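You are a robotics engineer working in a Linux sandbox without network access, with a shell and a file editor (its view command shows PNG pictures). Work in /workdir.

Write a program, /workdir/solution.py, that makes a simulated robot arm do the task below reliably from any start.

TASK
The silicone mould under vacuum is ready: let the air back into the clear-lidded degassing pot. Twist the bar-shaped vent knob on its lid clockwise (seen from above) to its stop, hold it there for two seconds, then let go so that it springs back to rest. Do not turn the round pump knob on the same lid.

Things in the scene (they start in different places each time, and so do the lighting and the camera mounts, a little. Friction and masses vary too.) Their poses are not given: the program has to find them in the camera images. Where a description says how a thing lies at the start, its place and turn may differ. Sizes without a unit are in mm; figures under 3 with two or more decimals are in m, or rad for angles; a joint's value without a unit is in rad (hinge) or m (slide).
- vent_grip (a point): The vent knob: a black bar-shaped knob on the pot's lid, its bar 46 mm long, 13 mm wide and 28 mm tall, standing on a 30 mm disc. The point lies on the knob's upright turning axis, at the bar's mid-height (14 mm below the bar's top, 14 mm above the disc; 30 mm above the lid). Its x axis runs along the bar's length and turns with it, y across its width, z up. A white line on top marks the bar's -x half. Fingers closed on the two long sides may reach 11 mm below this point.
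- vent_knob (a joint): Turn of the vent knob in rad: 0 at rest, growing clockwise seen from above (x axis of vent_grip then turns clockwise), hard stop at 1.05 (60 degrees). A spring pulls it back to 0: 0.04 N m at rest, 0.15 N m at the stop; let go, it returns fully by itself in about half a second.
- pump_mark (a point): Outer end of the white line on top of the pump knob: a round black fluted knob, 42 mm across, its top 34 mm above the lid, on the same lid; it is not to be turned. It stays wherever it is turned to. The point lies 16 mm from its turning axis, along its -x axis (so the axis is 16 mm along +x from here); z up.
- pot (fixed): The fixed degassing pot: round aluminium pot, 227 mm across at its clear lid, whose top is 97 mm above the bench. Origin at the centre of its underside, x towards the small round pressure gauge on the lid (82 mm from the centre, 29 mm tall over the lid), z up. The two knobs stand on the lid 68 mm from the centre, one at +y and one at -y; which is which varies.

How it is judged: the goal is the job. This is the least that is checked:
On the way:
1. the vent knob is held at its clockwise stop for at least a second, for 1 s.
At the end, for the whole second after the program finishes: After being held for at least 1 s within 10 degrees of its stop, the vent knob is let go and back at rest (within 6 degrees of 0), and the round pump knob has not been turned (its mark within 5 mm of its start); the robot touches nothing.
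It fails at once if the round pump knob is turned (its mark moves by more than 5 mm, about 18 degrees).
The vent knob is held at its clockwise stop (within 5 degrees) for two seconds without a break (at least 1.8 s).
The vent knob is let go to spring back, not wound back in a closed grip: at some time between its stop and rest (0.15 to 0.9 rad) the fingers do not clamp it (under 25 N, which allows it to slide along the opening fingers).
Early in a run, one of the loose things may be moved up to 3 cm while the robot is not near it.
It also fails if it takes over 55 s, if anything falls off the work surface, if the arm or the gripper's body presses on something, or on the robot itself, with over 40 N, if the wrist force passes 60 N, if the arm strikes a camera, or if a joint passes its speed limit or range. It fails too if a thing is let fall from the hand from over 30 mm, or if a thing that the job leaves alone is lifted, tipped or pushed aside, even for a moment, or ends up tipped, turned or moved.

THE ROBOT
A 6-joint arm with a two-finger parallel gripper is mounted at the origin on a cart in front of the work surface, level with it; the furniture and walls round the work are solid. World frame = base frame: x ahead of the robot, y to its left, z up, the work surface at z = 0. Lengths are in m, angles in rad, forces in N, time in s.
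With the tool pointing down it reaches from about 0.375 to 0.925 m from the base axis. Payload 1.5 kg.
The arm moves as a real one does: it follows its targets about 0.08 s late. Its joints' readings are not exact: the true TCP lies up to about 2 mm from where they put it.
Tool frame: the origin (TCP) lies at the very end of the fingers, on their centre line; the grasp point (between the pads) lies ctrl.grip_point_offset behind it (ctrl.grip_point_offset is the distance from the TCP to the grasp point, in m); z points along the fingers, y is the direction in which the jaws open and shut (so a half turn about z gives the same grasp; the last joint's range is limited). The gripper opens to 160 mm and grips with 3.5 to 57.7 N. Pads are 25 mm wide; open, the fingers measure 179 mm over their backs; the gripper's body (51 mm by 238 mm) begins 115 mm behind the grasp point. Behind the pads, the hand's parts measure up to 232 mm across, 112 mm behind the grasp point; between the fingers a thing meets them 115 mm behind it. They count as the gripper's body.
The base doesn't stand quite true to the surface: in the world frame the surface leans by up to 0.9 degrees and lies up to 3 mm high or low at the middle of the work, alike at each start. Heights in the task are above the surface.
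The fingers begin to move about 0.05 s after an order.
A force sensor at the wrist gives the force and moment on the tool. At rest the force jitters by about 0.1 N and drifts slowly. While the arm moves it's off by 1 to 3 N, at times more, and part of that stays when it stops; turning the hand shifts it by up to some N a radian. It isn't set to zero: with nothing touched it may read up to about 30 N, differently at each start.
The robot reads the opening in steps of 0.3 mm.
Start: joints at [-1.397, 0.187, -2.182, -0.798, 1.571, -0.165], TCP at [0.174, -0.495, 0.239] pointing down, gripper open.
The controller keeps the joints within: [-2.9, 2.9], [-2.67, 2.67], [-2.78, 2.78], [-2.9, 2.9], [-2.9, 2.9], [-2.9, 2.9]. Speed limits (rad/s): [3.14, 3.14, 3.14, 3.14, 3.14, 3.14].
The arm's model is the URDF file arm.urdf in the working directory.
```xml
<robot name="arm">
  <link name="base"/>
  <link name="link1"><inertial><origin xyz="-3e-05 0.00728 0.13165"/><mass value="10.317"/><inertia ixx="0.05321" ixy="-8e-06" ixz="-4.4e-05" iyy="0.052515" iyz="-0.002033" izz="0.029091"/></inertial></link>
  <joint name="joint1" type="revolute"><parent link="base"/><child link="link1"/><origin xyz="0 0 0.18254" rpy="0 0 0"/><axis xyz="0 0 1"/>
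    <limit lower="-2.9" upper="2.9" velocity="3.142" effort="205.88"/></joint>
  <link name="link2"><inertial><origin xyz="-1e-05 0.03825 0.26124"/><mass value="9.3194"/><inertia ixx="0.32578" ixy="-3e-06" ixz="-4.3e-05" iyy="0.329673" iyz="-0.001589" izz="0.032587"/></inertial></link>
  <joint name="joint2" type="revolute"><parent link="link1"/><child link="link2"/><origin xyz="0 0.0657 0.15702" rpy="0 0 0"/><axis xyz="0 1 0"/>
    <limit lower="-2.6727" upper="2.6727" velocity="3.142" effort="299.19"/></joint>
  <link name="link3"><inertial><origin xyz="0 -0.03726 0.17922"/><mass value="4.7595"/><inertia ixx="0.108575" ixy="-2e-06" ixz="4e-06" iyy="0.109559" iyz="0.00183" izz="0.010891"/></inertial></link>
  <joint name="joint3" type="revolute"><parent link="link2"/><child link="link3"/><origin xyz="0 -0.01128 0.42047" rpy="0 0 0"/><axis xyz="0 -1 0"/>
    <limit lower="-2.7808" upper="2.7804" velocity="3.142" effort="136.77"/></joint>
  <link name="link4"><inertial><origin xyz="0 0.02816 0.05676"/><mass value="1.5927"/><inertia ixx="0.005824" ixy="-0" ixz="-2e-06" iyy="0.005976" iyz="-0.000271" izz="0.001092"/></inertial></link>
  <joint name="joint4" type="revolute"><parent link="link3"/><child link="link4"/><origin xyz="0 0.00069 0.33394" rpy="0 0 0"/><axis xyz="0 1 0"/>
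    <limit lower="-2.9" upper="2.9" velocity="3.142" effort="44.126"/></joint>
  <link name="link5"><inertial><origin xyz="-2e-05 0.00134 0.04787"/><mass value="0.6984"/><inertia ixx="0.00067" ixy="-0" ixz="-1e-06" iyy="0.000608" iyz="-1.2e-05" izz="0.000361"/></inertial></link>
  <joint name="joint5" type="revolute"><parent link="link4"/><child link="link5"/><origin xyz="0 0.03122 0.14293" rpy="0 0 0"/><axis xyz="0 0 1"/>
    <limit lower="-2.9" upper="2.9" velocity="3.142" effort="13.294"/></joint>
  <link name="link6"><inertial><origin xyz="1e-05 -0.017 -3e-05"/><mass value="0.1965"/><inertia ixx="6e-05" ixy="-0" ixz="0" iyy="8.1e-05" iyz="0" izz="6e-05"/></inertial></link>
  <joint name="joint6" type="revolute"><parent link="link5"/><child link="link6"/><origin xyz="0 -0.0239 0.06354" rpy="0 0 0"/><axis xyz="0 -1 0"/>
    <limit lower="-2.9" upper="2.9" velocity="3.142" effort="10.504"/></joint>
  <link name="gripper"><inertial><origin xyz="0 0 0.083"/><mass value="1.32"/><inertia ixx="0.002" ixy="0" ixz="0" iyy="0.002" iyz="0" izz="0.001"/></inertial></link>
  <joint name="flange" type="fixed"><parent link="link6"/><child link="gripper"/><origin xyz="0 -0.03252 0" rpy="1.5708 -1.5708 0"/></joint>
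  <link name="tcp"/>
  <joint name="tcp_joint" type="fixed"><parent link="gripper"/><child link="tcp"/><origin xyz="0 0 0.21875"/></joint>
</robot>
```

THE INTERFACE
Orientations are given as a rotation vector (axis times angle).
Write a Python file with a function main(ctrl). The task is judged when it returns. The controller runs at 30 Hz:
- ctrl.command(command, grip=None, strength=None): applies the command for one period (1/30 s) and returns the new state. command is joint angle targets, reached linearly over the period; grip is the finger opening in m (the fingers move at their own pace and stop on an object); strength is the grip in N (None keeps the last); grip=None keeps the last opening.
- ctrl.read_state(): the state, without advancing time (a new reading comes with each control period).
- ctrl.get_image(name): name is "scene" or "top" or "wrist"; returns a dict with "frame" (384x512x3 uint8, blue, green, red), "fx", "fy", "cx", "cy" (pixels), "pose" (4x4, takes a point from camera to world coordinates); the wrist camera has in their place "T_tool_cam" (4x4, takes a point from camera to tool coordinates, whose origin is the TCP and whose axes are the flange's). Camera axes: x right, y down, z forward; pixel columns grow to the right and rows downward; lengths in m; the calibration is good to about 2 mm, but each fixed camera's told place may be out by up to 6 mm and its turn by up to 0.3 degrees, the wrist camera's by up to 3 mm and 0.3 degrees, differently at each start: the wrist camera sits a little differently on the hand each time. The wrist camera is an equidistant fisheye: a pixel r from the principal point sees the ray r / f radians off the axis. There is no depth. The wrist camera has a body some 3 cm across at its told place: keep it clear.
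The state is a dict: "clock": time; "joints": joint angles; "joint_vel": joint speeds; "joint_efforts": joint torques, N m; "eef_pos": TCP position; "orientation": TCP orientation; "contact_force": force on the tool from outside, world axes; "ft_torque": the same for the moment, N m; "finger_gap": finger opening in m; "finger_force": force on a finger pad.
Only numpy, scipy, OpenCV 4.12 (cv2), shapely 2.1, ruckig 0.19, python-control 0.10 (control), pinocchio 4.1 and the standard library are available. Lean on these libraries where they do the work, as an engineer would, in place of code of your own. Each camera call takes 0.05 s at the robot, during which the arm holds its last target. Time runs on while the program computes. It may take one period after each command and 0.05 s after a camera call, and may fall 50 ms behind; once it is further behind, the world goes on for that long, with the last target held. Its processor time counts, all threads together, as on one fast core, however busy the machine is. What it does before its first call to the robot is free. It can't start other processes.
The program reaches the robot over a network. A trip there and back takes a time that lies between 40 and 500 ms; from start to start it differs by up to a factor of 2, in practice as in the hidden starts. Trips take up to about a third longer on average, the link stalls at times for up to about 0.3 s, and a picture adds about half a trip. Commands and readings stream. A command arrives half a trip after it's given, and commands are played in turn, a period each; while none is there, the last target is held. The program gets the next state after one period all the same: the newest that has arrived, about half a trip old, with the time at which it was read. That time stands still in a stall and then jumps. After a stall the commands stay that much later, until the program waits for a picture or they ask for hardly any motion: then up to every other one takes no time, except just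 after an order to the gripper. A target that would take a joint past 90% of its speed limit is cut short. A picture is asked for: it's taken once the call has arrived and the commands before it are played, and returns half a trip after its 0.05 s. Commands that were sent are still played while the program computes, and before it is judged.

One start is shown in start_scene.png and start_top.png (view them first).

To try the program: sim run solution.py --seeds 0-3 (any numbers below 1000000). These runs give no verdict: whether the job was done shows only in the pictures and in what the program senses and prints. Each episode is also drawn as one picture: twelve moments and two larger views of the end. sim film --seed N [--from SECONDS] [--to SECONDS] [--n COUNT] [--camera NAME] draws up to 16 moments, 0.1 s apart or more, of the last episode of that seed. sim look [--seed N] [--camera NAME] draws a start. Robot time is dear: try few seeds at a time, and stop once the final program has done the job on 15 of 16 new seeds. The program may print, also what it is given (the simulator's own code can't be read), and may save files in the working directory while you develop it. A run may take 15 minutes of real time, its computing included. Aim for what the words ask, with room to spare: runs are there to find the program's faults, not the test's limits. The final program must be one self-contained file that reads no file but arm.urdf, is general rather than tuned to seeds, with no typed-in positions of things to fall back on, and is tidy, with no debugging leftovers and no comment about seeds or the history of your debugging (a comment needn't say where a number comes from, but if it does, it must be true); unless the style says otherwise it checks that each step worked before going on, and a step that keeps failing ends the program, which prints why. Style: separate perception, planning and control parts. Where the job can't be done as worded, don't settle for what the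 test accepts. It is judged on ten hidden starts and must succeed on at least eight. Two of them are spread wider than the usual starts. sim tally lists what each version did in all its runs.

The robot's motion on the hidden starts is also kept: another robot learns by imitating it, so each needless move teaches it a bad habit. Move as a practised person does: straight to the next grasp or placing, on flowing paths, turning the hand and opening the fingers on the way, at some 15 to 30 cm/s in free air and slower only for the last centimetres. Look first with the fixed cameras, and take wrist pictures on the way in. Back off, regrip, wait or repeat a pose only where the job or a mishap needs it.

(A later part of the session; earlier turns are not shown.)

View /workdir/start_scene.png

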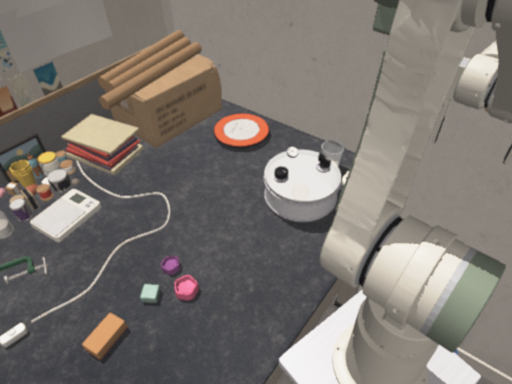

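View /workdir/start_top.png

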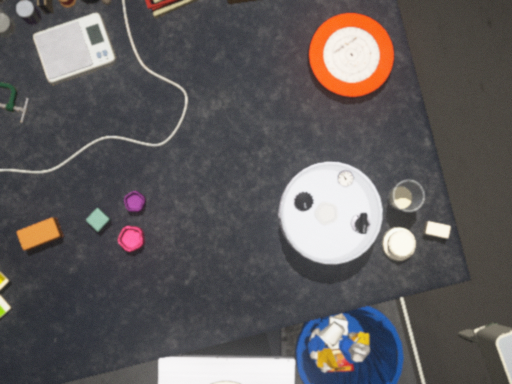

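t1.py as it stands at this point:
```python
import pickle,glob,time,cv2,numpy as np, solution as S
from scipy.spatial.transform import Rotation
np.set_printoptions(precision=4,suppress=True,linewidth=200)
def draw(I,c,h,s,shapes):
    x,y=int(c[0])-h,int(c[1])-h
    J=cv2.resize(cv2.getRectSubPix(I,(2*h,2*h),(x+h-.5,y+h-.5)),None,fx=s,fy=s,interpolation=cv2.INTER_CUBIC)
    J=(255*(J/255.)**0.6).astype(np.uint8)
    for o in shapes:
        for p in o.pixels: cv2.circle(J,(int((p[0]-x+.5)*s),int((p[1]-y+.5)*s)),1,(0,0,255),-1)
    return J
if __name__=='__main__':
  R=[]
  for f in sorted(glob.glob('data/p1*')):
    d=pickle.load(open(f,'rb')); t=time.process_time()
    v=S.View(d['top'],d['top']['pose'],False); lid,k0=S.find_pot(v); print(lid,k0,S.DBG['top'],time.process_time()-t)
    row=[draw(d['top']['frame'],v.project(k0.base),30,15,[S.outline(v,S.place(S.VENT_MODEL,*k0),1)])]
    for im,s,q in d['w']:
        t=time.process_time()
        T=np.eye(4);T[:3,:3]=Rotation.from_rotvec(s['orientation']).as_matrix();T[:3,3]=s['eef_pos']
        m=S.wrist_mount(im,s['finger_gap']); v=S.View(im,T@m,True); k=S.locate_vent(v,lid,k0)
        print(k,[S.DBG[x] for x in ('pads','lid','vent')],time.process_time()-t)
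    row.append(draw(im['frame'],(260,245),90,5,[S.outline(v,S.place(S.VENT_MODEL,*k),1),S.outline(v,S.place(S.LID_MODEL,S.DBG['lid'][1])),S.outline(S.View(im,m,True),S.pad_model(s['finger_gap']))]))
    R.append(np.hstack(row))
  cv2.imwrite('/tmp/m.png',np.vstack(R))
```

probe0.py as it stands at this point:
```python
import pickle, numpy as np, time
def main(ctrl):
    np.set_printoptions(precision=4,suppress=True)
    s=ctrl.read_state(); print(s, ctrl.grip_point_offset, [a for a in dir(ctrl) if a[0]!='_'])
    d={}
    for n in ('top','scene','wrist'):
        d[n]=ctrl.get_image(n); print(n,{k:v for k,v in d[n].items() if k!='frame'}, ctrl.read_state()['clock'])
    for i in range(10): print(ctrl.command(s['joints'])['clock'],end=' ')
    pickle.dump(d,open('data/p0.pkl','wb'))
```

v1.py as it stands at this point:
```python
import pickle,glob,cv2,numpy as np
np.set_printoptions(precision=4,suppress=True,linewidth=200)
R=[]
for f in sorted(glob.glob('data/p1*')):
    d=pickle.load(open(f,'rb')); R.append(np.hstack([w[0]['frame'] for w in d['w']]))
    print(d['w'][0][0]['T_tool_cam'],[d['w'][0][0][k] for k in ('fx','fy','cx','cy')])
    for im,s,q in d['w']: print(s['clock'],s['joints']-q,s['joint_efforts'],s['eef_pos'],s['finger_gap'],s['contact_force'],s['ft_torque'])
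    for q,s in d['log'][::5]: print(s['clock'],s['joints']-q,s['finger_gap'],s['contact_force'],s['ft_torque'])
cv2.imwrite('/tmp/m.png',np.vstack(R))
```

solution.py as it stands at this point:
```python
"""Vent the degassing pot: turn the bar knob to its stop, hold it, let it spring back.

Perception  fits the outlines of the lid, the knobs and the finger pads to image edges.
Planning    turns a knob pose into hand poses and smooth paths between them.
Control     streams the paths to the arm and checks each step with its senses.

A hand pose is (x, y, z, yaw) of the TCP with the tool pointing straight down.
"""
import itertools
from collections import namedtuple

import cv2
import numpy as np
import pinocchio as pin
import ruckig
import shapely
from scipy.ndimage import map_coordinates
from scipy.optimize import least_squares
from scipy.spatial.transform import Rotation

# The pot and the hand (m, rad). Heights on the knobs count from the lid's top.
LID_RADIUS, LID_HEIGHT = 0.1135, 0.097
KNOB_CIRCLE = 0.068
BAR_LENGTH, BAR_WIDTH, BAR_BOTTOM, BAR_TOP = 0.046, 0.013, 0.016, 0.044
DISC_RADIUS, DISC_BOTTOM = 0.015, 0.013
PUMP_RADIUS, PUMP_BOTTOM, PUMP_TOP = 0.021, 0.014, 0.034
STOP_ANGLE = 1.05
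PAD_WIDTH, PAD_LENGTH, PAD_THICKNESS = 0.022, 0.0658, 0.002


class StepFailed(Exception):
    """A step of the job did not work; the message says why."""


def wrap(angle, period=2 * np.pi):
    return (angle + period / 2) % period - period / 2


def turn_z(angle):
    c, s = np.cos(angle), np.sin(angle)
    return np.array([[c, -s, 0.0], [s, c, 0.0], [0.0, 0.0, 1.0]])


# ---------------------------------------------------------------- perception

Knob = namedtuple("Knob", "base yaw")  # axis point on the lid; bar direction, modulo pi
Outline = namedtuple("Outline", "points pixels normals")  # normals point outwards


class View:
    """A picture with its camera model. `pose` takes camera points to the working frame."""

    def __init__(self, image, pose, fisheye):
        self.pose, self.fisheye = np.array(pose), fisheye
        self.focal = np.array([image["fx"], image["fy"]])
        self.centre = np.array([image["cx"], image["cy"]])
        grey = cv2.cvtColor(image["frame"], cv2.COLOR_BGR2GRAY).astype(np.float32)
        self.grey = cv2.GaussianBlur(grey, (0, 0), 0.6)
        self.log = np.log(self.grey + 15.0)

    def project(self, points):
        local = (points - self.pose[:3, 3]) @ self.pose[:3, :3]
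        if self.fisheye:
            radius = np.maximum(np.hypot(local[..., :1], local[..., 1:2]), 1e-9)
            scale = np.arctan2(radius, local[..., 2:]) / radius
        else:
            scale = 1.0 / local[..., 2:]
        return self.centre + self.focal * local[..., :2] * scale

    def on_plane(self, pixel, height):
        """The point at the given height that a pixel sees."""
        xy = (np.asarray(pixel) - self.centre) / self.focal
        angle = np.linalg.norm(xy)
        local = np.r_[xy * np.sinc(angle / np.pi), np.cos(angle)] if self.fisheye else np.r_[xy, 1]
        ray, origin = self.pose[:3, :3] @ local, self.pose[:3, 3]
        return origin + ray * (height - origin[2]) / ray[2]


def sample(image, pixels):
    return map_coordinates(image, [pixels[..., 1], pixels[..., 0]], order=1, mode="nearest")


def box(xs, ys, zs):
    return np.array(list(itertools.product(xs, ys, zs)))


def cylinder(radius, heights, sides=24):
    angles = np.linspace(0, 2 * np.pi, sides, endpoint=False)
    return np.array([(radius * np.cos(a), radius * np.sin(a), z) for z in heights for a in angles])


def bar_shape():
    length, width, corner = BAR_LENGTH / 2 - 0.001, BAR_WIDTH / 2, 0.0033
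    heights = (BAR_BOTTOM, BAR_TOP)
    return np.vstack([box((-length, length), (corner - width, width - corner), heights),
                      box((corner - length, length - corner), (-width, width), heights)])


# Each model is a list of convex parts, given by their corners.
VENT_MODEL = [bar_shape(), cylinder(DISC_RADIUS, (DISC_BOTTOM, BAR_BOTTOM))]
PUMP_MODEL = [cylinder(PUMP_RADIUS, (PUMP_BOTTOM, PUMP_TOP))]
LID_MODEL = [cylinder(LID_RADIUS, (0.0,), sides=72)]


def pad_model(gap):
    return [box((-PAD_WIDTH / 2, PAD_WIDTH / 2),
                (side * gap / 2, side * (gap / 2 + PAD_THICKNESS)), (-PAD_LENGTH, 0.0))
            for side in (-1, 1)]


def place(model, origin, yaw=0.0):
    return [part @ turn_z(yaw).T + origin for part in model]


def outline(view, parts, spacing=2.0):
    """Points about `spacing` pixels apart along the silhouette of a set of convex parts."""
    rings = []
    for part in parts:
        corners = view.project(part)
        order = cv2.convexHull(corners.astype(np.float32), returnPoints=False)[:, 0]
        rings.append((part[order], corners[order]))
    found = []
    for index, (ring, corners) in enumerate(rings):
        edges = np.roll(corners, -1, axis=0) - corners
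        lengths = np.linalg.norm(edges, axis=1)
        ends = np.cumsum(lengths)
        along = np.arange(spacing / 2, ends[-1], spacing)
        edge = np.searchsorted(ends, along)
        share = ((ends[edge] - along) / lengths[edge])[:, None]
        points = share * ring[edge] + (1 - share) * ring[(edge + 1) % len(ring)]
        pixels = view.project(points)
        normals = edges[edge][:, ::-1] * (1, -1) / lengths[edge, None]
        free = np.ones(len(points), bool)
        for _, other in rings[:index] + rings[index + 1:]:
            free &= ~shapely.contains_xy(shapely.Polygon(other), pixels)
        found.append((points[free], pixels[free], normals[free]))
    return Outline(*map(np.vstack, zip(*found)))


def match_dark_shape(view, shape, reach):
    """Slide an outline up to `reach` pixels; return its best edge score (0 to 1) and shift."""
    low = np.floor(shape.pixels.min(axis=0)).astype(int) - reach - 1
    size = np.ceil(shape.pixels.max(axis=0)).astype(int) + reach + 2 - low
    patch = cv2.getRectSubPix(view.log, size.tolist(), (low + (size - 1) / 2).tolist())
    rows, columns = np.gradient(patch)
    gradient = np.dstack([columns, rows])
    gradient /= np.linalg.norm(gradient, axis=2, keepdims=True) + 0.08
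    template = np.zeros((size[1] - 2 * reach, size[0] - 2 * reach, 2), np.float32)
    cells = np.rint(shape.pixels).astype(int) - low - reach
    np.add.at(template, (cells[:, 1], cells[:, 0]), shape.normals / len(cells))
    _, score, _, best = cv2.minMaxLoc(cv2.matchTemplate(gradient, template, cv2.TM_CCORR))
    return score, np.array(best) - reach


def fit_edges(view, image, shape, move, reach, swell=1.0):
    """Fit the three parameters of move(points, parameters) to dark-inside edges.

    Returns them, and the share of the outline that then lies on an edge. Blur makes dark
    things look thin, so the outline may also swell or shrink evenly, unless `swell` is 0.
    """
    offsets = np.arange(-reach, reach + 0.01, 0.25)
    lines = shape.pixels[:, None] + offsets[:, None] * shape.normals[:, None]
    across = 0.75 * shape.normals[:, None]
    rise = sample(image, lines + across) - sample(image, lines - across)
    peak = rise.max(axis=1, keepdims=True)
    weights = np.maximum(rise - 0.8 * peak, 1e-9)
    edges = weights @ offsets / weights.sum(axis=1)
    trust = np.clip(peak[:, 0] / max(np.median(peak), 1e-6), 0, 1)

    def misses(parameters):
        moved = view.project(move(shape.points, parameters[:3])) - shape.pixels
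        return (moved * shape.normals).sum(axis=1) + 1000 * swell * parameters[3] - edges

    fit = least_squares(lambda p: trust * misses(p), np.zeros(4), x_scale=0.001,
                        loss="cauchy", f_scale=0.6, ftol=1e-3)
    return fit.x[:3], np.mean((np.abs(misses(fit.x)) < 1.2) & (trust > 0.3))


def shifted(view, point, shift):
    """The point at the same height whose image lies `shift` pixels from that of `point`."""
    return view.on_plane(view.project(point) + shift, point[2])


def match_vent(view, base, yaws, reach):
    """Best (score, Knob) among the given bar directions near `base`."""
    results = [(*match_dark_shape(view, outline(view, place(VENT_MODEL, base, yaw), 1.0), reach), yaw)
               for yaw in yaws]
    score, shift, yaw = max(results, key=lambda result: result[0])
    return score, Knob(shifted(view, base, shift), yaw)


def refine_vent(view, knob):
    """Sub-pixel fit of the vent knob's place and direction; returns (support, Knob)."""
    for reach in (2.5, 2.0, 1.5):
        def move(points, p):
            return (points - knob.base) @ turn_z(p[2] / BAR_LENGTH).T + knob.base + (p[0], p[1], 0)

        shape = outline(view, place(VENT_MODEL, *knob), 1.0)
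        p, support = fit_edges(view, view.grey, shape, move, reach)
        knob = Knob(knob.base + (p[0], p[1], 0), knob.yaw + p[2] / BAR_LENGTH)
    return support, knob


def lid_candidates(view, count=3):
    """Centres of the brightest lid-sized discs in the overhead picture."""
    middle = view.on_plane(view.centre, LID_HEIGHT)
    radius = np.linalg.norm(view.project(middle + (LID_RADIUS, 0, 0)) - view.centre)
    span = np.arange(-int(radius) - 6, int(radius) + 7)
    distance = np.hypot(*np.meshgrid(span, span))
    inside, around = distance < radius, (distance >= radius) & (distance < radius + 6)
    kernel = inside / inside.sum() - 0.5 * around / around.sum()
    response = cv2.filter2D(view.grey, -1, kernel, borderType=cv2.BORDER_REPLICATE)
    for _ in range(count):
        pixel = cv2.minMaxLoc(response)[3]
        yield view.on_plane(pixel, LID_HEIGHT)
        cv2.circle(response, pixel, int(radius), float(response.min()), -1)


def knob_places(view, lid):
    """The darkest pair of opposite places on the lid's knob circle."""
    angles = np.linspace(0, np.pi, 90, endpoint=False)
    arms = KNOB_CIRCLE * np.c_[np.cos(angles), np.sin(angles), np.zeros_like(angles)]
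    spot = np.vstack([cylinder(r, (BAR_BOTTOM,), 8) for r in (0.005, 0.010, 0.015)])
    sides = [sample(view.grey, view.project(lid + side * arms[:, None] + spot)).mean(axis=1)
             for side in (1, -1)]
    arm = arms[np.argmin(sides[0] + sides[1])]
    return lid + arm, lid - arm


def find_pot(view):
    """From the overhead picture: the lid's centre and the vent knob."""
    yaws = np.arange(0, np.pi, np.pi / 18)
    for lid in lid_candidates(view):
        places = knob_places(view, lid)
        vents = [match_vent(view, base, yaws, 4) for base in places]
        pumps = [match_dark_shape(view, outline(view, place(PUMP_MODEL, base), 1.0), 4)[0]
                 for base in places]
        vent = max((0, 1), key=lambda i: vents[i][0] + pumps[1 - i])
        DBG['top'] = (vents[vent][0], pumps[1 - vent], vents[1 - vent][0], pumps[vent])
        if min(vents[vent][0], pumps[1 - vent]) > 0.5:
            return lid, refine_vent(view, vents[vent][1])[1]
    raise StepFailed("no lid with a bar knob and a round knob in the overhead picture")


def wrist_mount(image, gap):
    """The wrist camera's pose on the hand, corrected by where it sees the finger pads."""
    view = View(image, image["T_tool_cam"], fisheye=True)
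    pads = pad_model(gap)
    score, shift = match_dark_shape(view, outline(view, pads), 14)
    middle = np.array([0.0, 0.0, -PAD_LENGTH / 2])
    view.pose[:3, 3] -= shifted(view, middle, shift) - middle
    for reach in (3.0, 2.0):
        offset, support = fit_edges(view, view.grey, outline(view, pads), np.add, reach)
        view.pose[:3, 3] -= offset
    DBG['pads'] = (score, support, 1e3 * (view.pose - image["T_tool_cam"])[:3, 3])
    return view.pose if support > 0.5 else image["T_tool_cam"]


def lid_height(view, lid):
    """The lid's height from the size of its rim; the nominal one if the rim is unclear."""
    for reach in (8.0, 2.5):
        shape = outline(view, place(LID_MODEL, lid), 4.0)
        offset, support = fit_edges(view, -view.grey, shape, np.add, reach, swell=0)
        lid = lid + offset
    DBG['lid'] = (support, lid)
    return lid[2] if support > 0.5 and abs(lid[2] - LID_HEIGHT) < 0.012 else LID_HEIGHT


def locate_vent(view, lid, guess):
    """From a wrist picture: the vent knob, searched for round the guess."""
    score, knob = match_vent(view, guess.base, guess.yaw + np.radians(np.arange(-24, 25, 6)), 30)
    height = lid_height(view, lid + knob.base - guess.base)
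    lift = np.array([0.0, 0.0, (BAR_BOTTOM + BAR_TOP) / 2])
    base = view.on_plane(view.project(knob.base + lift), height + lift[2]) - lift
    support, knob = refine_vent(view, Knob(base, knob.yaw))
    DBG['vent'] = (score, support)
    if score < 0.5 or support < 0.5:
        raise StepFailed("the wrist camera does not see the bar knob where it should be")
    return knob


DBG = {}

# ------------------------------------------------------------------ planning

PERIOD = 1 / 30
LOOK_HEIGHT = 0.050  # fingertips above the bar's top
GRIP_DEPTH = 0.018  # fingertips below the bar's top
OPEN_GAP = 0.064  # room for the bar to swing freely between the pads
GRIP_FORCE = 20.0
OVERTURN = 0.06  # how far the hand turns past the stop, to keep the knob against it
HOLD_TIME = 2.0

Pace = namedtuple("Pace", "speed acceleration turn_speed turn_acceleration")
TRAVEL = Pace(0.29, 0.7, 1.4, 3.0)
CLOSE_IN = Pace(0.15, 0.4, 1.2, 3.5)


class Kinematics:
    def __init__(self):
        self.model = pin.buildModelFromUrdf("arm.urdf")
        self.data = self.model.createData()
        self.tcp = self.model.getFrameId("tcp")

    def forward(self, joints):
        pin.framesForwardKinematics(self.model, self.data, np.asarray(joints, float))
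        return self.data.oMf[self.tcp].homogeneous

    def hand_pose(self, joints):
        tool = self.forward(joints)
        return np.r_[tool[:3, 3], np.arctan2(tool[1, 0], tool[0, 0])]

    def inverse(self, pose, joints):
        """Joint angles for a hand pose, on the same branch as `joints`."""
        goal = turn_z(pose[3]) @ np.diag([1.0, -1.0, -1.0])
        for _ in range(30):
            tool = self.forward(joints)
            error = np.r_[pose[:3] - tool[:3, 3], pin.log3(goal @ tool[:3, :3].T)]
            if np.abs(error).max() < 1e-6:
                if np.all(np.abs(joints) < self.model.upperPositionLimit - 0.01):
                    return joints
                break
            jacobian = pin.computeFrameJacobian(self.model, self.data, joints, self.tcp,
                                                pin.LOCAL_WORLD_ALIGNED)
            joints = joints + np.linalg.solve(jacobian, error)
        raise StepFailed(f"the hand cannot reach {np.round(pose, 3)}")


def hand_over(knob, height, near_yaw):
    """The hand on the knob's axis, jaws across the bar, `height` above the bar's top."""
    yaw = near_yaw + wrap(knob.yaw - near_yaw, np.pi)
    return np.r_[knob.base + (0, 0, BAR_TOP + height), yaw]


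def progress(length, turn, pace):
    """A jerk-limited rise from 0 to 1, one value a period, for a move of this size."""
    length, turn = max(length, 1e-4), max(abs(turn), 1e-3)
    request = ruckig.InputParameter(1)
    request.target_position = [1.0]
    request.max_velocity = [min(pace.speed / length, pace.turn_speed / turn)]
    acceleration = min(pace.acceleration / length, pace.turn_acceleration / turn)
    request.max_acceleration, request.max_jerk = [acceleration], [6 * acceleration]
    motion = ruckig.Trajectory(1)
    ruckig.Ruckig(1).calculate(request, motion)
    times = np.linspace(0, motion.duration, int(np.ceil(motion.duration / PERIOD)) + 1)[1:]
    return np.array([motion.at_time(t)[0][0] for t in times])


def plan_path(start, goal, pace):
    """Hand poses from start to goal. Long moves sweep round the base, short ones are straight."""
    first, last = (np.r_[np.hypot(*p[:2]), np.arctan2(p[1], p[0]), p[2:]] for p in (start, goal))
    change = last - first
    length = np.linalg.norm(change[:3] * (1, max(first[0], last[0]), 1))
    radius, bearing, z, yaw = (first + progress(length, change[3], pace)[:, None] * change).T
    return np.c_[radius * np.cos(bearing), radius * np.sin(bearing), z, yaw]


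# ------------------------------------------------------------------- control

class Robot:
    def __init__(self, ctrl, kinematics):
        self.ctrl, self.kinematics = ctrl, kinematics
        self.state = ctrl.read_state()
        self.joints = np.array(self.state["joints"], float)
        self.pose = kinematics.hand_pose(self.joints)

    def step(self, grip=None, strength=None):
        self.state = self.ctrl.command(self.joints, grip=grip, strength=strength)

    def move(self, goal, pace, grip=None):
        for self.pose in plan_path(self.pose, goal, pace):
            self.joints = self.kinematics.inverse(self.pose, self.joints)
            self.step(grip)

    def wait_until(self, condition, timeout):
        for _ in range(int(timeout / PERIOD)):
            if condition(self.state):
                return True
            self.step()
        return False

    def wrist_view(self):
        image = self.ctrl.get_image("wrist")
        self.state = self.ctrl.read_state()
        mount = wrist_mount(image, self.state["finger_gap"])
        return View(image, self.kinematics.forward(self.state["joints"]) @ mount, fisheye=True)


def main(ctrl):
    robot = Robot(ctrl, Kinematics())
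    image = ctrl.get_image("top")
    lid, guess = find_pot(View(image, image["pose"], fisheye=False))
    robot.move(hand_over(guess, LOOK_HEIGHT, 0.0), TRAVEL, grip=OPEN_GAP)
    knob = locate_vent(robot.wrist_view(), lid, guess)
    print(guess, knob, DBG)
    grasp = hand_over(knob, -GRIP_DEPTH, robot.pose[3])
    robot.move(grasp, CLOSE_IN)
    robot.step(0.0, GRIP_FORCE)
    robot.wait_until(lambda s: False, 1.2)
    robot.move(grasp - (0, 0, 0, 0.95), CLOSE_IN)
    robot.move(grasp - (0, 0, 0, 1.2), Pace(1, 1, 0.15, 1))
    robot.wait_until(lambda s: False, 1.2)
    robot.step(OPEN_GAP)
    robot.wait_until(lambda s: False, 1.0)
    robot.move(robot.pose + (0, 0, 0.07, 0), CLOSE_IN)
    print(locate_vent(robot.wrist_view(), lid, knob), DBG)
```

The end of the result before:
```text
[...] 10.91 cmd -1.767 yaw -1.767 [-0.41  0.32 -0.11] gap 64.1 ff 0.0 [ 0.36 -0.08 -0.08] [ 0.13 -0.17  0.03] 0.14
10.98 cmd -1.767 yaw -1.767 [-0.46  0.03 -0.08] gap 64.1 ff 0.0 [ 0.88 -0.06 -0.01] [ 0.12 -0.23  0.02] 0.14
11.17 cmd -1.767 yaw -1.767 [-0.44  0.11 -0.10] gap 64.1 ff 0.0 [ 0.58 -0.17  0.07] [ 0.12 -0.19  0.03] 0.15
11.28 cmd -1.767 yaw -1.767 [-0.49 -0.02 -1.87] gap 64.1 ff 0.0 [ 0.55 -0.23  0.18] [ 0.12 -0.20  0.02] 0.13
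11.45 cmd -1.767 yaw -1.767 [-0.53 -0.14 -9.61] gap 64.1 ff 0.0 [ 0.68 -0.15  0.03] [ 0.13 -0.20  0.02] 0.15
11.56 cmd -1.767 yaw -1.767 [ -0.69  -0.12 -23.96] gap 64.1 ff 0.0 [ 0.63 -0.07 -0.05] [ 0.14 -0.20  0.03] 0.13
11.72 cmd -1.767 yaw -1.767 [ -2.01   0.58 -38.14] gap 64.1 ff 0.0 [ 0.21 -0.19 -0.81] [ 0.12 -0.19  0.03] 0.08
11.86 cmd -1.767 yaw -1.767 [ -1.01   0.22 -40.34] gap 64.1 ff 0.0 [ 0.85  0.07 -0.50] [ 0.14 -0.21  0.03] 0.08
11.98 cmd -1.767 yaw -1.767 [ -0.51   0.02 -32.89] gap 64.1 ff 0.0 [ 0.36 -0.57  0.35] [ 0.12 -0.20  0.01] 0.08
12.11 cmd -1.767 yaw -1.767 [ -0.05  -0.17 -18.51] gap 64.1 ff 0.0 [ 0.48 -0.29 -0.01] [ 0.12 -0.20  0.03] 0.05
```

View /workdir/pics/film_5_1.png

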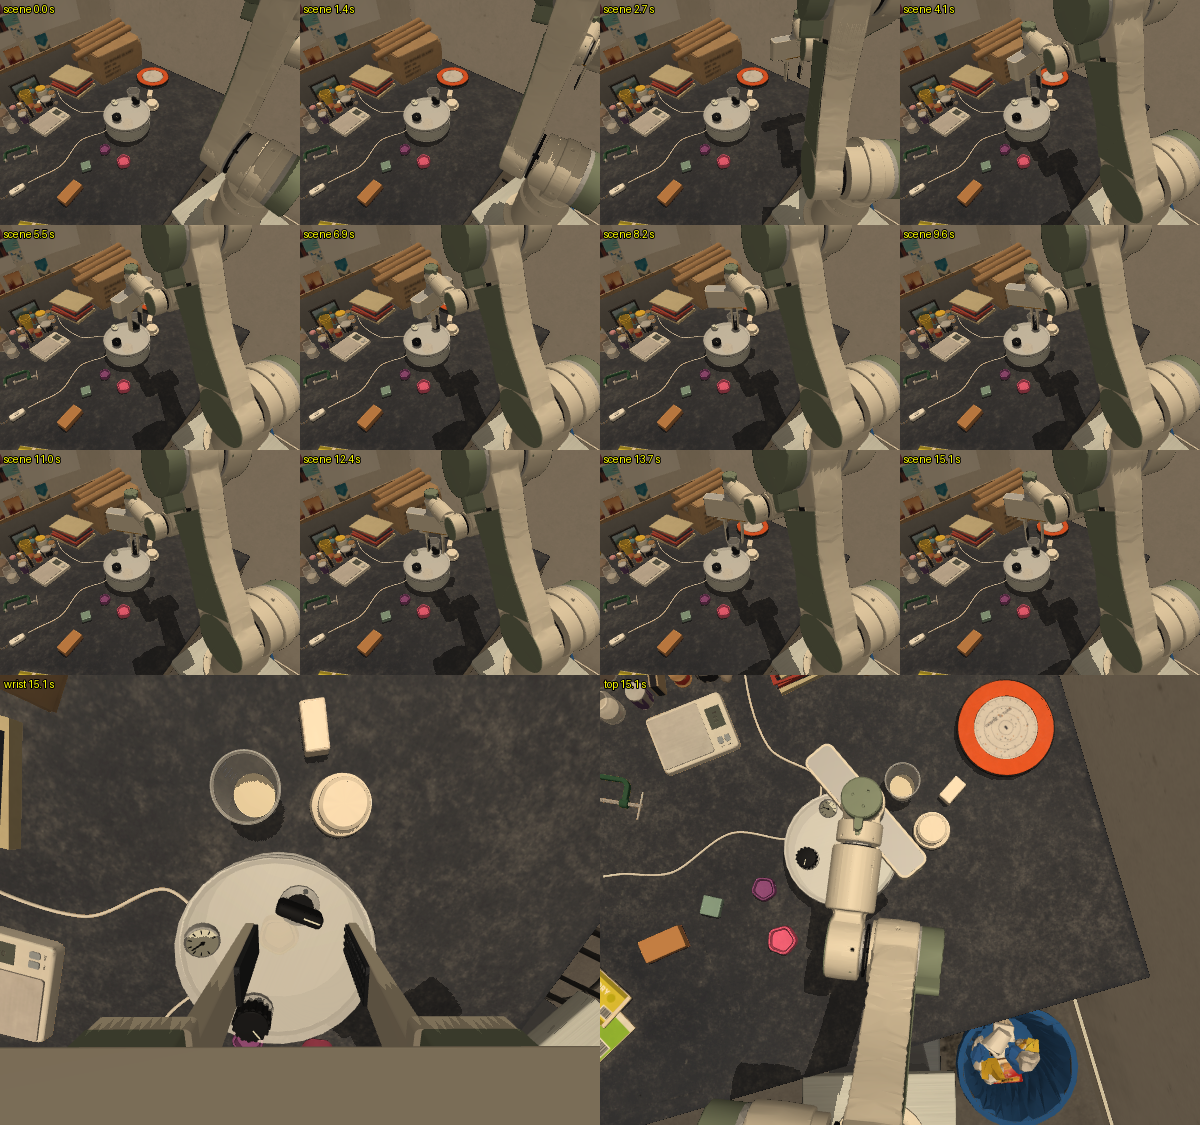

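```bash
cd /workdir; python3 - <<'E'
s=open('solution.py').read()
s=s.replace("from scipy.spatial.transform import Rotation\n","")
s=s.replace("PAD_WIDTH, PAD_LENGTH, PAD_THICKNESS = 0.022, 0.0658, 0.002\n",
'''# The black face of a finger pad as the wrist camera sees it, in tool axes; y counts from the jaw.
PAD_X, PAD_Y, PAD_Z = (-0.0111, 0.0111), (0.0004, 0.0024), (-0.069, -0.0024)
''')
s=s.replace("# The pot and the hand (m, rad).","# The pot (m, rad).")
a=s.index("def pad_model"); b=s.index("def place(")
s=s[:a]+'''def pad_model(gap):
    return [box(PAD_X, side * (gap / 2 + np.array(PAD_Y)), PAD_Z) for side in (-1, 1)]


'''+s[b:]
s=s.replace("np.array([0.0, 0.0, -PAD_LENGTH / 2])","np.array([0.0, 0.0, np.mean(PAD_Z)])")
s=s.replace("GRIP_DEPTH = 0.018","GRIP_DEPTH = 0.020")
s=s.replace('''GRIP_FORCE = 20.0
OVERTURN = 0.06  # how far the hand turns past the stop, to keep the knob against it
HOLD_TIME = 2.0
''','''OVERTURN = 0.06  # how far the hand turns past the stop, to keep the knob against it
''')
s=s.replace('''def progress(''','''def first_look(knob, hand):
    """The look pose over the knob that takes the least turn of the wrist joint from `hand`."""
    swing = np.arctan2(knob.base[1], knob.base[0]) - np.arctan2(hand[1], hand[0])
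    return hand_over(knob, LOOK_HEIGHT, hand[3] + swing)


def turned_clockwise(pose, angle):
    return pose - (0, 0, 0, angle)


def progress(''')
a=s.index("class Robot:")
s=s[:a]+'''GRIP_FORCE = 20.0
FORCE_LIMIT = 30.0  # N over the free-air reading
STOP_TORQUE = 0.25  # N m over the torque it takes to turn the knob short of its stop
HOLD_TIME = 2.0
REST_TOLERANCE = np.radians(5)
ATTEMPTS = 3


class Robot:
    """Streams targets to the arm. `pose` and `joints` are the last ones ordered."""

    def __init__(self, ctrl, kinematics):
        self.ctrl, self.kinematics = ctrl, kinematics
        self.state = ctrl.read_state()
        self.joints = np.array(self.state["joints"], float)
        self.pose = kinematics.hand_pose(self.joints)

    def step(self, grip=None):
        self.state = self.ctrl.command(self.joints, grip=grip, strength=GRIP_FORCE)

    def move(self, goal, pace, grip=None, watch=None):
        """Follow a smooth path, levelling the hand on the way; `watch` sees every state."""
        path = plan_path(self.pose, goal, pace)
        level = self.kinematics.inverse(self.pose, self.joints)
        tilt = self.joints - level
        for pose, fade in zip(path, np.linspace(1, 0, len(path) + 1)[1:]):
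            level = self.kinematics.inverse(pose, level)
            self.pose, self.joints = pose, level + fade * tilt
            self.step(grip)
            if watch:
                watch(self.state)

    def wait_until(self, condition, timeout, watch=None):
        for _ in range(round(timeout / PERIOD)):
            if condition(self.state):
                return True
            self.step()
            if watch:
                watch(self.state)
        return False

    def sensed_yaw(self, state):
        return self.kinematics.hand_pose(state["joints"])[3]

    def wrist_view(self):
        image = self.ctrl.get_image("wrist")
        self.state = self.ctrl.read_state()
        # The picture is taken at the last target; a reading far from it is an old one.
        fresh = np.abs(self.state["joints"] - self.joints).max() < 0.01
        tool = self.kinematics.forward(self.state["joints"] if fresh else self.joints)
        return View(image, tool @ wrist_mount(image, self.state["finger_gap"]), fisheye=True)


class Feel:
    """Watches the wrist sensor while the hand works the knob. Made with the hand in free air."""

    def __init__(self, robot, rest_yaw):
        self.robot, self.rest_yaw = robot, rest_yaw
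        self.free_force = np.array(robot.state["contact_force"])
        self.turning_torque = robot.state["ft_torque"][2]
        self.turn = 0.0
        self.at_stop_since = None

    def __call__(self, state):
        if np.linalg.norm(state["contact_force"] - self.free_force) > FORCE_LIMIT:
            raise StepFailed("the hand is pressing on something")
        self.turn = wrap(self.rest_yaw - self.robot.sensed_yaw(state))
        torque = state["ft_torque"][2]
        if self.turn < STOP_ANGLE - 0.12:
            self.turning_torque = torque
        if torque - self.turning_torque < STOP_TORQUE:
            self.at_stop_since = None
        elif self.at_stop_since is None:
            self.at_stop_since = state["clock"]

    def at_stop(self, _state):
        return self.at_stop_since is not None

    def held_long_enough(self, state):
        return self.at_stop(state) and state["clock"] - self.at_stop_since >= HOLD_TIME


def retry(action):
    """The result of action(), which may fail up to ATTEMPTS - 1 times."""
    for _ in range(ATTEMPTS - 1):
        try:
            return action()
        except StepFailed as failure:
            print(f"Trying again: {failure}.")
    return action()


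def grasp(robot, pose, feel):
    robot.move(pose, CLOSE_IN, watch=feel)
    robot.step(grip=0.0)

    def on_bar(state):
        return (abs(state["finger_gap"] - BAR_WIDTH) < 0.003
                and state["finger_force"] > GRIP_FORCE / 2)

    if not robot.wait_until(on_bar, 2.5, feel):
        raise StepFailed(f"the fingers missed the bar (gap {1000 * robot.state['finger_gap']:.0f} mm)")


def turn_to_stop(robot, feel):
    for angle in (STOP_ANGLE + OVERTURN, OVERTURN, OVERTURN):
        robot.move(turned_clockwise(robot.pose, angle), CLOSE_IN, watch=feel)
        ordered = feel.rest_yaw - robot.pose[3]
        robot.wait_until(lambda state: feel.at_stop(state) or feel.turn > ordered - 0.015, 2.0, feel)
        if robot.wait_until(feel.at_stop, 0.2, feel):
            return
    raise StepFailed("the knob's stop was not felt")


def hold(robot, feel):
    if not robot.wait_until(feel.held_long_enough, 2 * HOLD_TIME + 1, feel):
        raise StepFailed("the knob did not stay against its stop")


def let_go(robot, height):
    """Open the fingers where they are, then rise straight up to `height`."""
    robot.step(grip=OPEN_GAP)
    if not robot.wait_until(lambda state: state["finger_gap"] > 2 * BAR_WIDTH, 2.5):
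        raise StepFailed("the fingers did not open")
    robot.move(np.r_[robot.pose[:2], height, robot.pose[3]], CLOSE_IN)


def work_knob(robot, lid, guess, look):
    """From the look pose: find the knob, turn it, hold it and let go. Returns it as it was at rest."""
    knob = locate_vent(robot.wrist_view(), lid, guess)
    pose = hand_over(knob, -GRIP_DEPTH, look[3])
    feel = Feel(robot, pose[3])
    try:
        grasp(robot, pose, feel)
        turn_to_stop(robot, feel)
        hold(robot, feel)
    finally:
        let_go(robot, look[2])
    return knob


def check_at_rest(robot, lid, knob):
    angle = wrap(knob.yaw - locate_vent(robot.wrist_view(), lid, knob).yaw, np.pi)
    if abs(angle) > REST_TOLERANCE:
        raise StepFailed(f"the knob is still {np.degrees(angle):.0f} degrees from rest")
    return angle


def survey(ctrl):
    image = ctrl.get_image("top")
    return find_pot(View(image, image["pose"], fisheye=False))


def main(ctrl):
    kinematics = Kinematics()
    try:
        lid, guess = retry(lambda: survey(ctrl))
        robot = Robot(ctrl, kinematics)
        look = first_look(guess, robot.pose)
        robot.move(look, TRAVEL, grip=OPEN_GAP)
        knob = retry(lambda: work_knob(robot, lid, guess, look))
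        angle = retry(lambda: check_at_rest(robot, lid, knob))
    except StepFailed as failure:
        print(f"Stopped: {failure}.")
        return
    print(f"Done: the vent knob was held at its stop for {HOLD_TIME:.0f} s "
          f"and is back at rest ({np.degrees(angle):+.1f} degrees).")
'''
open('solution.py','w').write(s)
E
mkdir -p looks; for s in $(seq 100 139); do p=$(sim look --seed $s --camera top | awk '{print $2}'); mv $p looks/$s.png; done
cat > t3.py <<'E'
import pickle,glob,cv2,numpy as np, solution as S
from t1 import draw
np.set_printoptions(precision=3,suppress=True,linewidth=200)
im=pickle.load(open('data/p0.pkl','rb'))['top']; R=[]
for f in sorted(glob.glob('looks/*.png')):
    im['frame']=cv2.imread(f); v=S.View(im,im['pose'],False)
    try: lid,k=S.find_pot(v)
    except S.StepFailed as e: print(f,e); R.append(cv2.resize(im['frame'],(240,240))); continue
    print(f,k.base[:2],round(S.wrap(k.yaw,np.pi),2),np.array(S.DBG['top']))
    R.append(draw(im['frame'],v.project(lid),60,2,[S.outline(v,S.place(S.VENT_MODEL,*k),2)]))
cv2.imwrite('/tmp/m.png',np.vstack([np.hstack(R[i:i+8]) for i in range(0,40,8)]))
E
python3 t3.py
```

View /tmp/m.png

```text
looks/100.png [0.708 0.005] 0.29 [0.731 0.706 0.427 0.385]
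looks/101.png [ 0.517 -0.239] -0.47 [0.756 0.742 0.539 0.429]
looks/102.png [ 0.541 -0.192] -0.28 [0.719 0.728 0.478 0.491]
looks/103.png [0.479 0.069] 0.69 [0.75  0.706 0.532 0.403]
looks/104.png [0.576 0.01 ] -0.59 [0.78  0.777 0.527 0.52 ]
looks/105.png [ 0.574 -0.098] 0.2 [0.729 0.711 0.464 0.385]
looks/106.png [ 0.546 -0.041] -0.1 [0.775 0.788 0.629 0.472]
looks/107.png [ 0.486 -0.185] 0.98 [0.761 0.719 0.603 0.397]
looks/108.png [ 0.516 -0.074] 0.29 [0.74  0.785 0.522 0.457]
looks/109.png [0.652 0.008] -0.39 [0.772 0.72  0.406 0.396]
looks/110.png [ 0.462 -0.033] 0.67 [0.766 0.737 0.639 0.546]
looks/111.png [ 0.502 -0.128] 1.29 [0.753 0.771 0.597 0.538]
looks/112.png [0.618 0.137] -0.75 [0.776 0.751 0.593 0.521]
looks/113.png [ 0.562 -0.188] -0.08 [0.731 0.7   0.549 0.433]
looks/114.png [ 0.472 -0.001] 0.05 [0.755 0.694 0.541 0.393]
looks/115.png [ 0.579 -0.193] 0.09 [0.766 0.747 0.587 0.445]
looks/116.png [ 0.542 -0.004] 0.4 [0.718 0.725 0.493 0.408]
looks/117.png [ 0.47  -0.097] -0.35 [0.758 0.675 0.649 0.483]
looks/118.png [ 0.544 -0.112] 0.65 [0.75  0.725 0.567 0.454]
looks/119.png [0.591 0.094] -1.14 [0.745 0.731 0.505 0.431]
looks/120.png [ 0.493 -0.055] 0.07 [0.73  0.731 0.424 0.409]
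looks/121.png [ 0.538 -0.08 ] 0.64 [0.702 0.689 0.56  0.488]
looks/122.png [0.654 0.065] -0.71 [0.733 0.704 0.442 0.45 ]
looks/123.png [ 0.443 -0.196] -0.74 [0.779 0.736 0.627 0.549]
looks/124.png [0.513 0.13 ] 0.9 [0.779 0.741 0.489 0.421]
looks/125.png [ 0.521 -0.031] 0.31 [0.684 0.711 0.459 0.364]
looks/126.png [0.552 0.102] 1.02 [0.764 0.751 0.583 0.4  ]
looks/127.png [ 0.475 -0.136] 1.11 [0.719 0.724 0.479 0.421]
looks/128.png [0.511 0.116] 0.32 [0.775 0.759 0.579 0.485]
looks/129.png [ 0.442 -0.078] 0.31 [0.769 0.738 0.597 0.548]
looks/130.png [ 0.676 -0.008] -0.17 [0.765 0.731 0.47  0.378]
looks/131.png [0.617 0.111] 0.03 [0.77  0.751 0.545 0.385]
looks/132.png [0.456 0.09 ] 1.36 [0.745 0.715 0.607 0.678]
looks/133.png [ 0.528 -0.172] 0.42 [0.744 0.704 0.589 0.454]
looks/134.png [ 0.485 -0.116] 0.6 [0.691 0.762 0.535 0.464]
looks/135.png [ 0.562 -0.04 ] 0.37 [0.718 0.711 0.589 0.532]
looks/136.png [ 0.549 -0.167] -0.65 [0.738 0.665 0.548 0.377]
looks/137.png [ 0.478 -0.05 ] 0.35 [0.725 0.699 0.516 0.421]
looks/138.png [0.531 0.031] 0.44 [0.693 0.719 0.457 0.405]
looks/139.png [ 0.549 -0.164] -0.97 [0.739 0.702 0.519 0.449]
```

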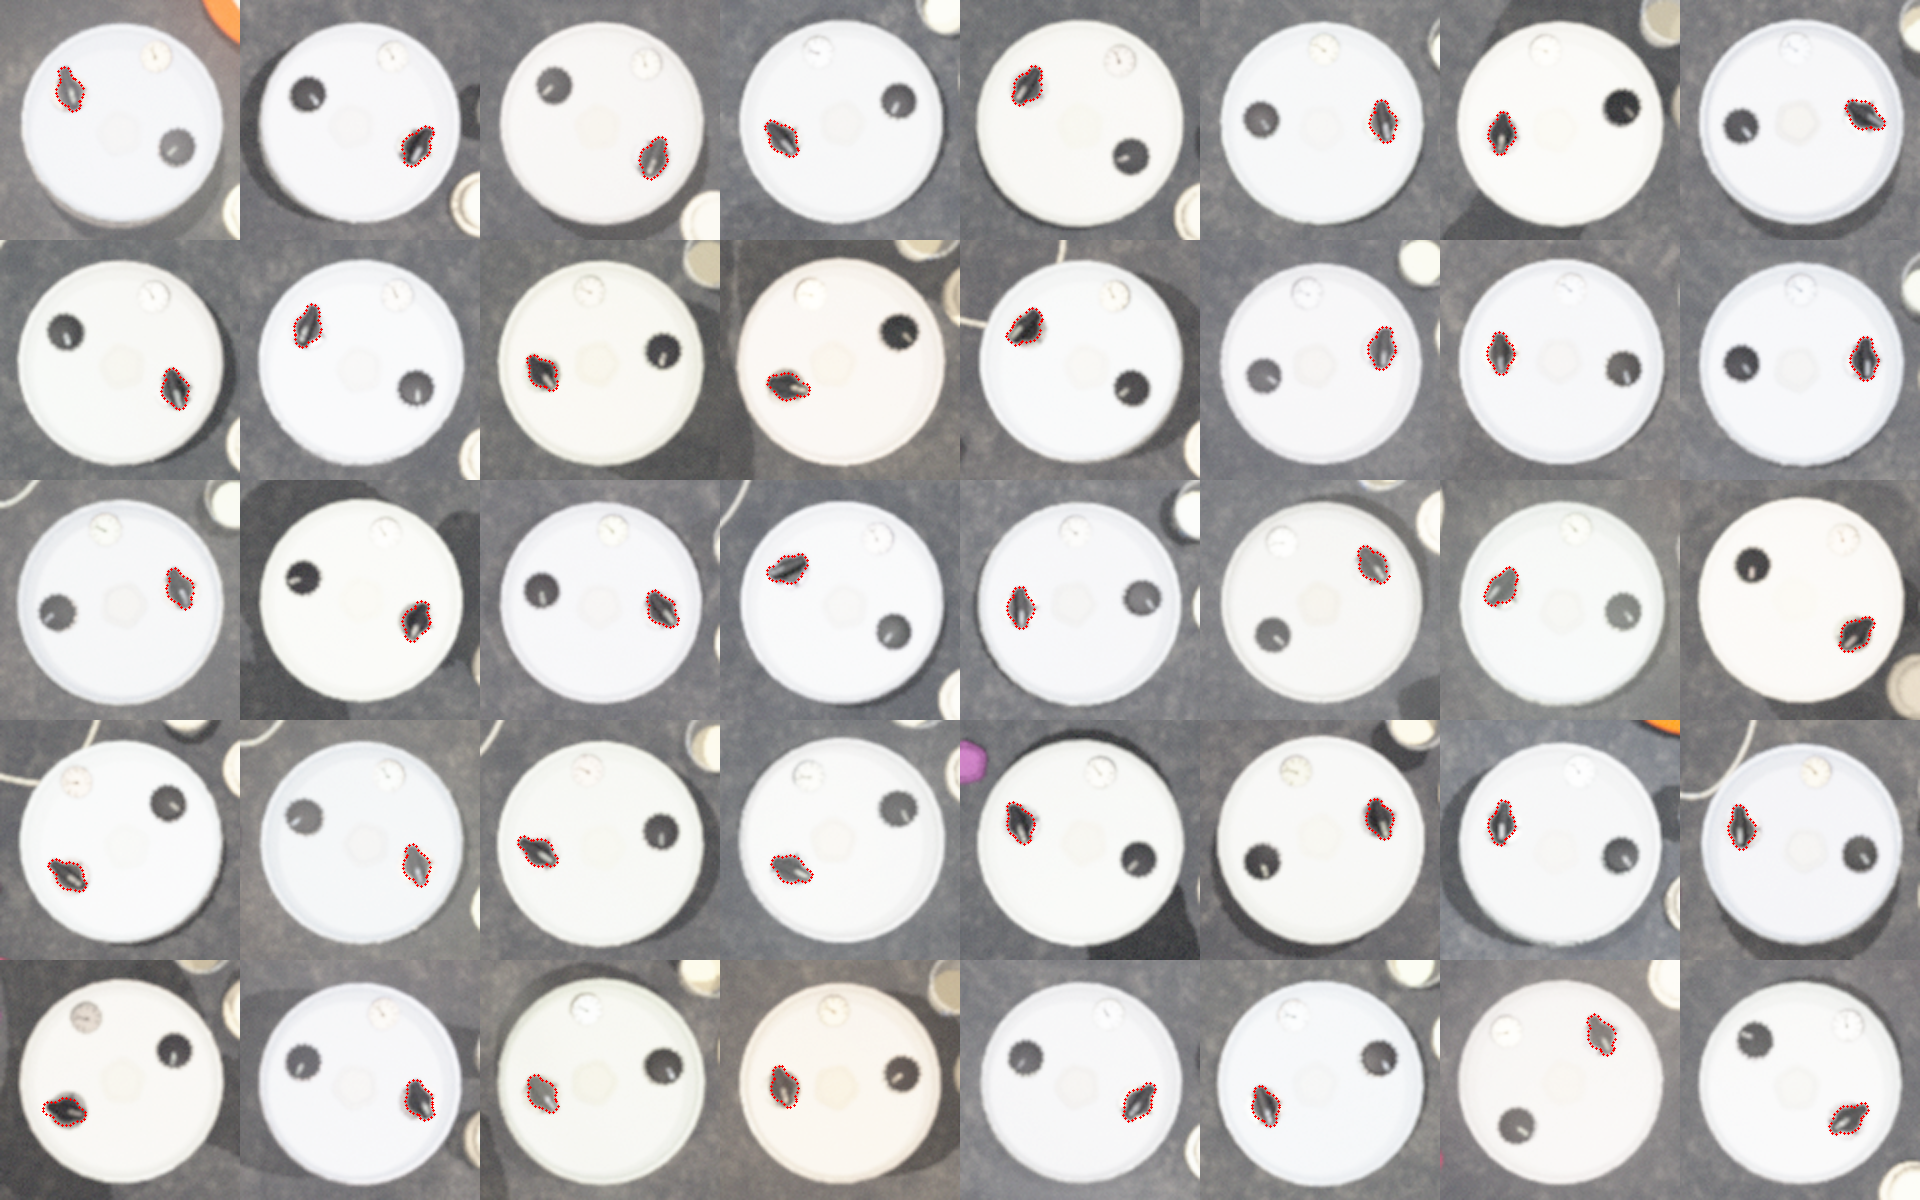

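```bash
cd /workdir; mkdir -p old; mv data/r_* old/; cat solution.py wrap.txt > dev.py; sim run dev.py --seeds 132,100,119,123 | grep -v drawn
cat > an.py <<'E'
import pickle,glob,os,cv2,numpy as np, solution as S
from t1 import draw
np.set_printoptions(precision=2,suppress=True,linewidth=200)
K=S.Kinematics(); R=[]; D=getattr(S,'DBG',{})
for f in sorted(glob.glob('data/r_*'),key=os.path.getmtime):
    L=pickle.load(open(f,'rb')); top=L['im'][0][1]; lid,g=S.find_pot(S.View(top,top['pose'],False)); print(f,len(L['im']),'pics'); k=g
    for n,im,s,i in L['im'][1:]:
        m=S.wrist_mount(im,s['finger_gap']); v=S.View(im,K.forward(s['joints'])@m,True)
        try: k=S.locate_vent(v,lid,k)
        except S.StepFailed as e: print(e)
        print('  ',(k.base-g.base)*1e3,'%.3f'%(k.yaw-g.yaw),'pads',np.r_[D['pads']],'lid %.2f'%D['lid'][0],'vent',np.r_[D['vent']],'lag %.4f'%abs(s['joints']-L['log'][i-1][0]).max())
        R.append(draw(im['frame'],(260,235),80,3,[S.outline(v,S.place(S.VENT_MODEL,*k),2),S.outline(S.View(im,m,True),S.pad_model(s['finger_gap']),3)]))
    s0=L['im'][1][2]; st=[x[2] for x in L['log'][L['im'][1][3]:]]
    t=np.array([s['clock'] for s in st]); mz=np.array([s['ft_torque'][2]-s0['ft_torque'][2] for s in st]); y=np.array([K.hand_pose(s['joints'])[3] for s in st]); ff=np.array([s['finger_force'] for s in st])
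    i0=np.argmax(ff>15); turn=S.wrap(y[i0]-y); base=mz[(turn<.93)&(ff>15)][-1]; on=(mz-base>.25)&(ff>15)
    print('   stop at %.3f for %.2f s, base %.2f step %.2f, gap %.1f, maxF %.1f'%(turn[on][0],np.ptp(t[on]),base,np.median(mz[on])-base,1e3*np.median([s['finger_gap'] for s,o in zip(st,on) if o]),max(np.linalg.norm(s['contact_force']-s0['contact_force']) for s in st)))
R+=[R[0]*0]*(-len(R)%4)
cv2.imwrite('/tmp/m.png',np.vstack([np.hstack(R[i:i+4]) for i in range(0,len(R),4)]))
E
python3 an.py
```

View /tmp/m.png

```text
seed 132: ran (12.91 s, 0.17 s of it while the program computed)
  peaks (forces smoothed over 0.04 s; joint_speed as a share of its limit): {'wrist_N': 12.08, 'joint_speed': 0.37}
  printed:
    Done: the vent knob was held at its stop for 2 s and is back at rest (-3.2 degrees).
    data/r_76368.pkl
seed 100: ran (13.32 s, 0.16 s of it while the program computed)
  peaks (forces smoothed over 0.04 s; joint_speed as a share of its limit): {'wrist_N': 6.0, 'joint_speed': 0.37}
  printed:
    Done: the vent knob was held at its stop for 2 s and is back at rest (-3.9 degrees).
    data/r_70472.pkl
seed 119: ran (12.81 s, 0.12 s of it while the program computed)
  peaks (forces smoothed over 0.04 s; joint_speed as a share of its limit): {'wrist_N': 17.47, 'joint_speed': 0.37}
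  printed:
    Done: the vent knob was held at its stop for 2 s and is back at rest (-0.7 degrees).
    data/r_27884.pkl
seed 123: ran (11.42 s, 0.12 s of it while the program computed)
  peaks (forces smoothed over 0.04 s; joint_speed as a share of its limit): {'wrist_N': 9.89, 'joint_speed': 0.37}
  printed:
    Done: the vent knob was held at its stop for 2 s and is back at rest (-1.3 degrees).
    data/r_41515.pkl
4 run
data/r_41515.pkl 3 pics
   [-2.57 -3.92 -3.36] -0.040 pads [0.72 0.91 1.27 0.14 0.77] lid 0.94 vent [0.68 0.98] lag 0.0004
   [-3.76 -3.64 -3.8 ] -0.017 pads [0.77 0.99 0.86 0.04 1.23] lid 0.83 vent [0.65 0.92] lag 0.0010
   stop at 1.072 for 2.28 s, base 0.46 step 0.58, gap 13.6, maxF 10.0
data/r_27884.pkl 3 pics
   [-1.24 -2.89 -2.46] 0.024 pads [ 0.73  0.99  3.74 -0.96  1.49] lid 0.91 vent [0.72 0.98] lag 0.0010
   [-1.27 -2.81 -2.89] 0.036 pads [ 0.72  1.    3.8  -0.93  1.26] lid 0.86 vent [0.68 0.86] lag 0.0008
   stop at 1.072 for 2.23 s, base 0.13 step 0.51, gap 13.6, maxF 24.9
data/r_76368.pkl 3 pics
   [-3.55  3.87 -2.97] -0.064 pads [ 0.71  0.95  0.39 -1.34  1.24] lid 0.75 vent [0.7  0.97] lag 0.0007
   [-5.16  4.82 -4.85] -0.009 pads [ 0.66  0.9   0.26 -1.38  1.63] lid 0.93 vent [0.7  0.89] lag 0.0012
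   stop at 1.085 for 2.25 s, base 0.24 step 0.51, gap 13.6, maxF 12.7
data/r_70472.pkl 3 pics
   [ 2.78 10.17 -3.37] -0.023 pads [ 0.68  0.99  2.3  -0.03  0.5 ] lid 0.73 vent [0.67 0.97] lag 0.0006
   [ 2.7  11.81 -3.58] 0.046 pads [ 0.65  0.99  2.47 -0.02  0.15] lid 0.90 vent [0.66 0.86] lag 0.0005
   stop at 1.083 for 2.31 s, base 0.17 step 0.51, gap 13.3, maxF 5.4
```

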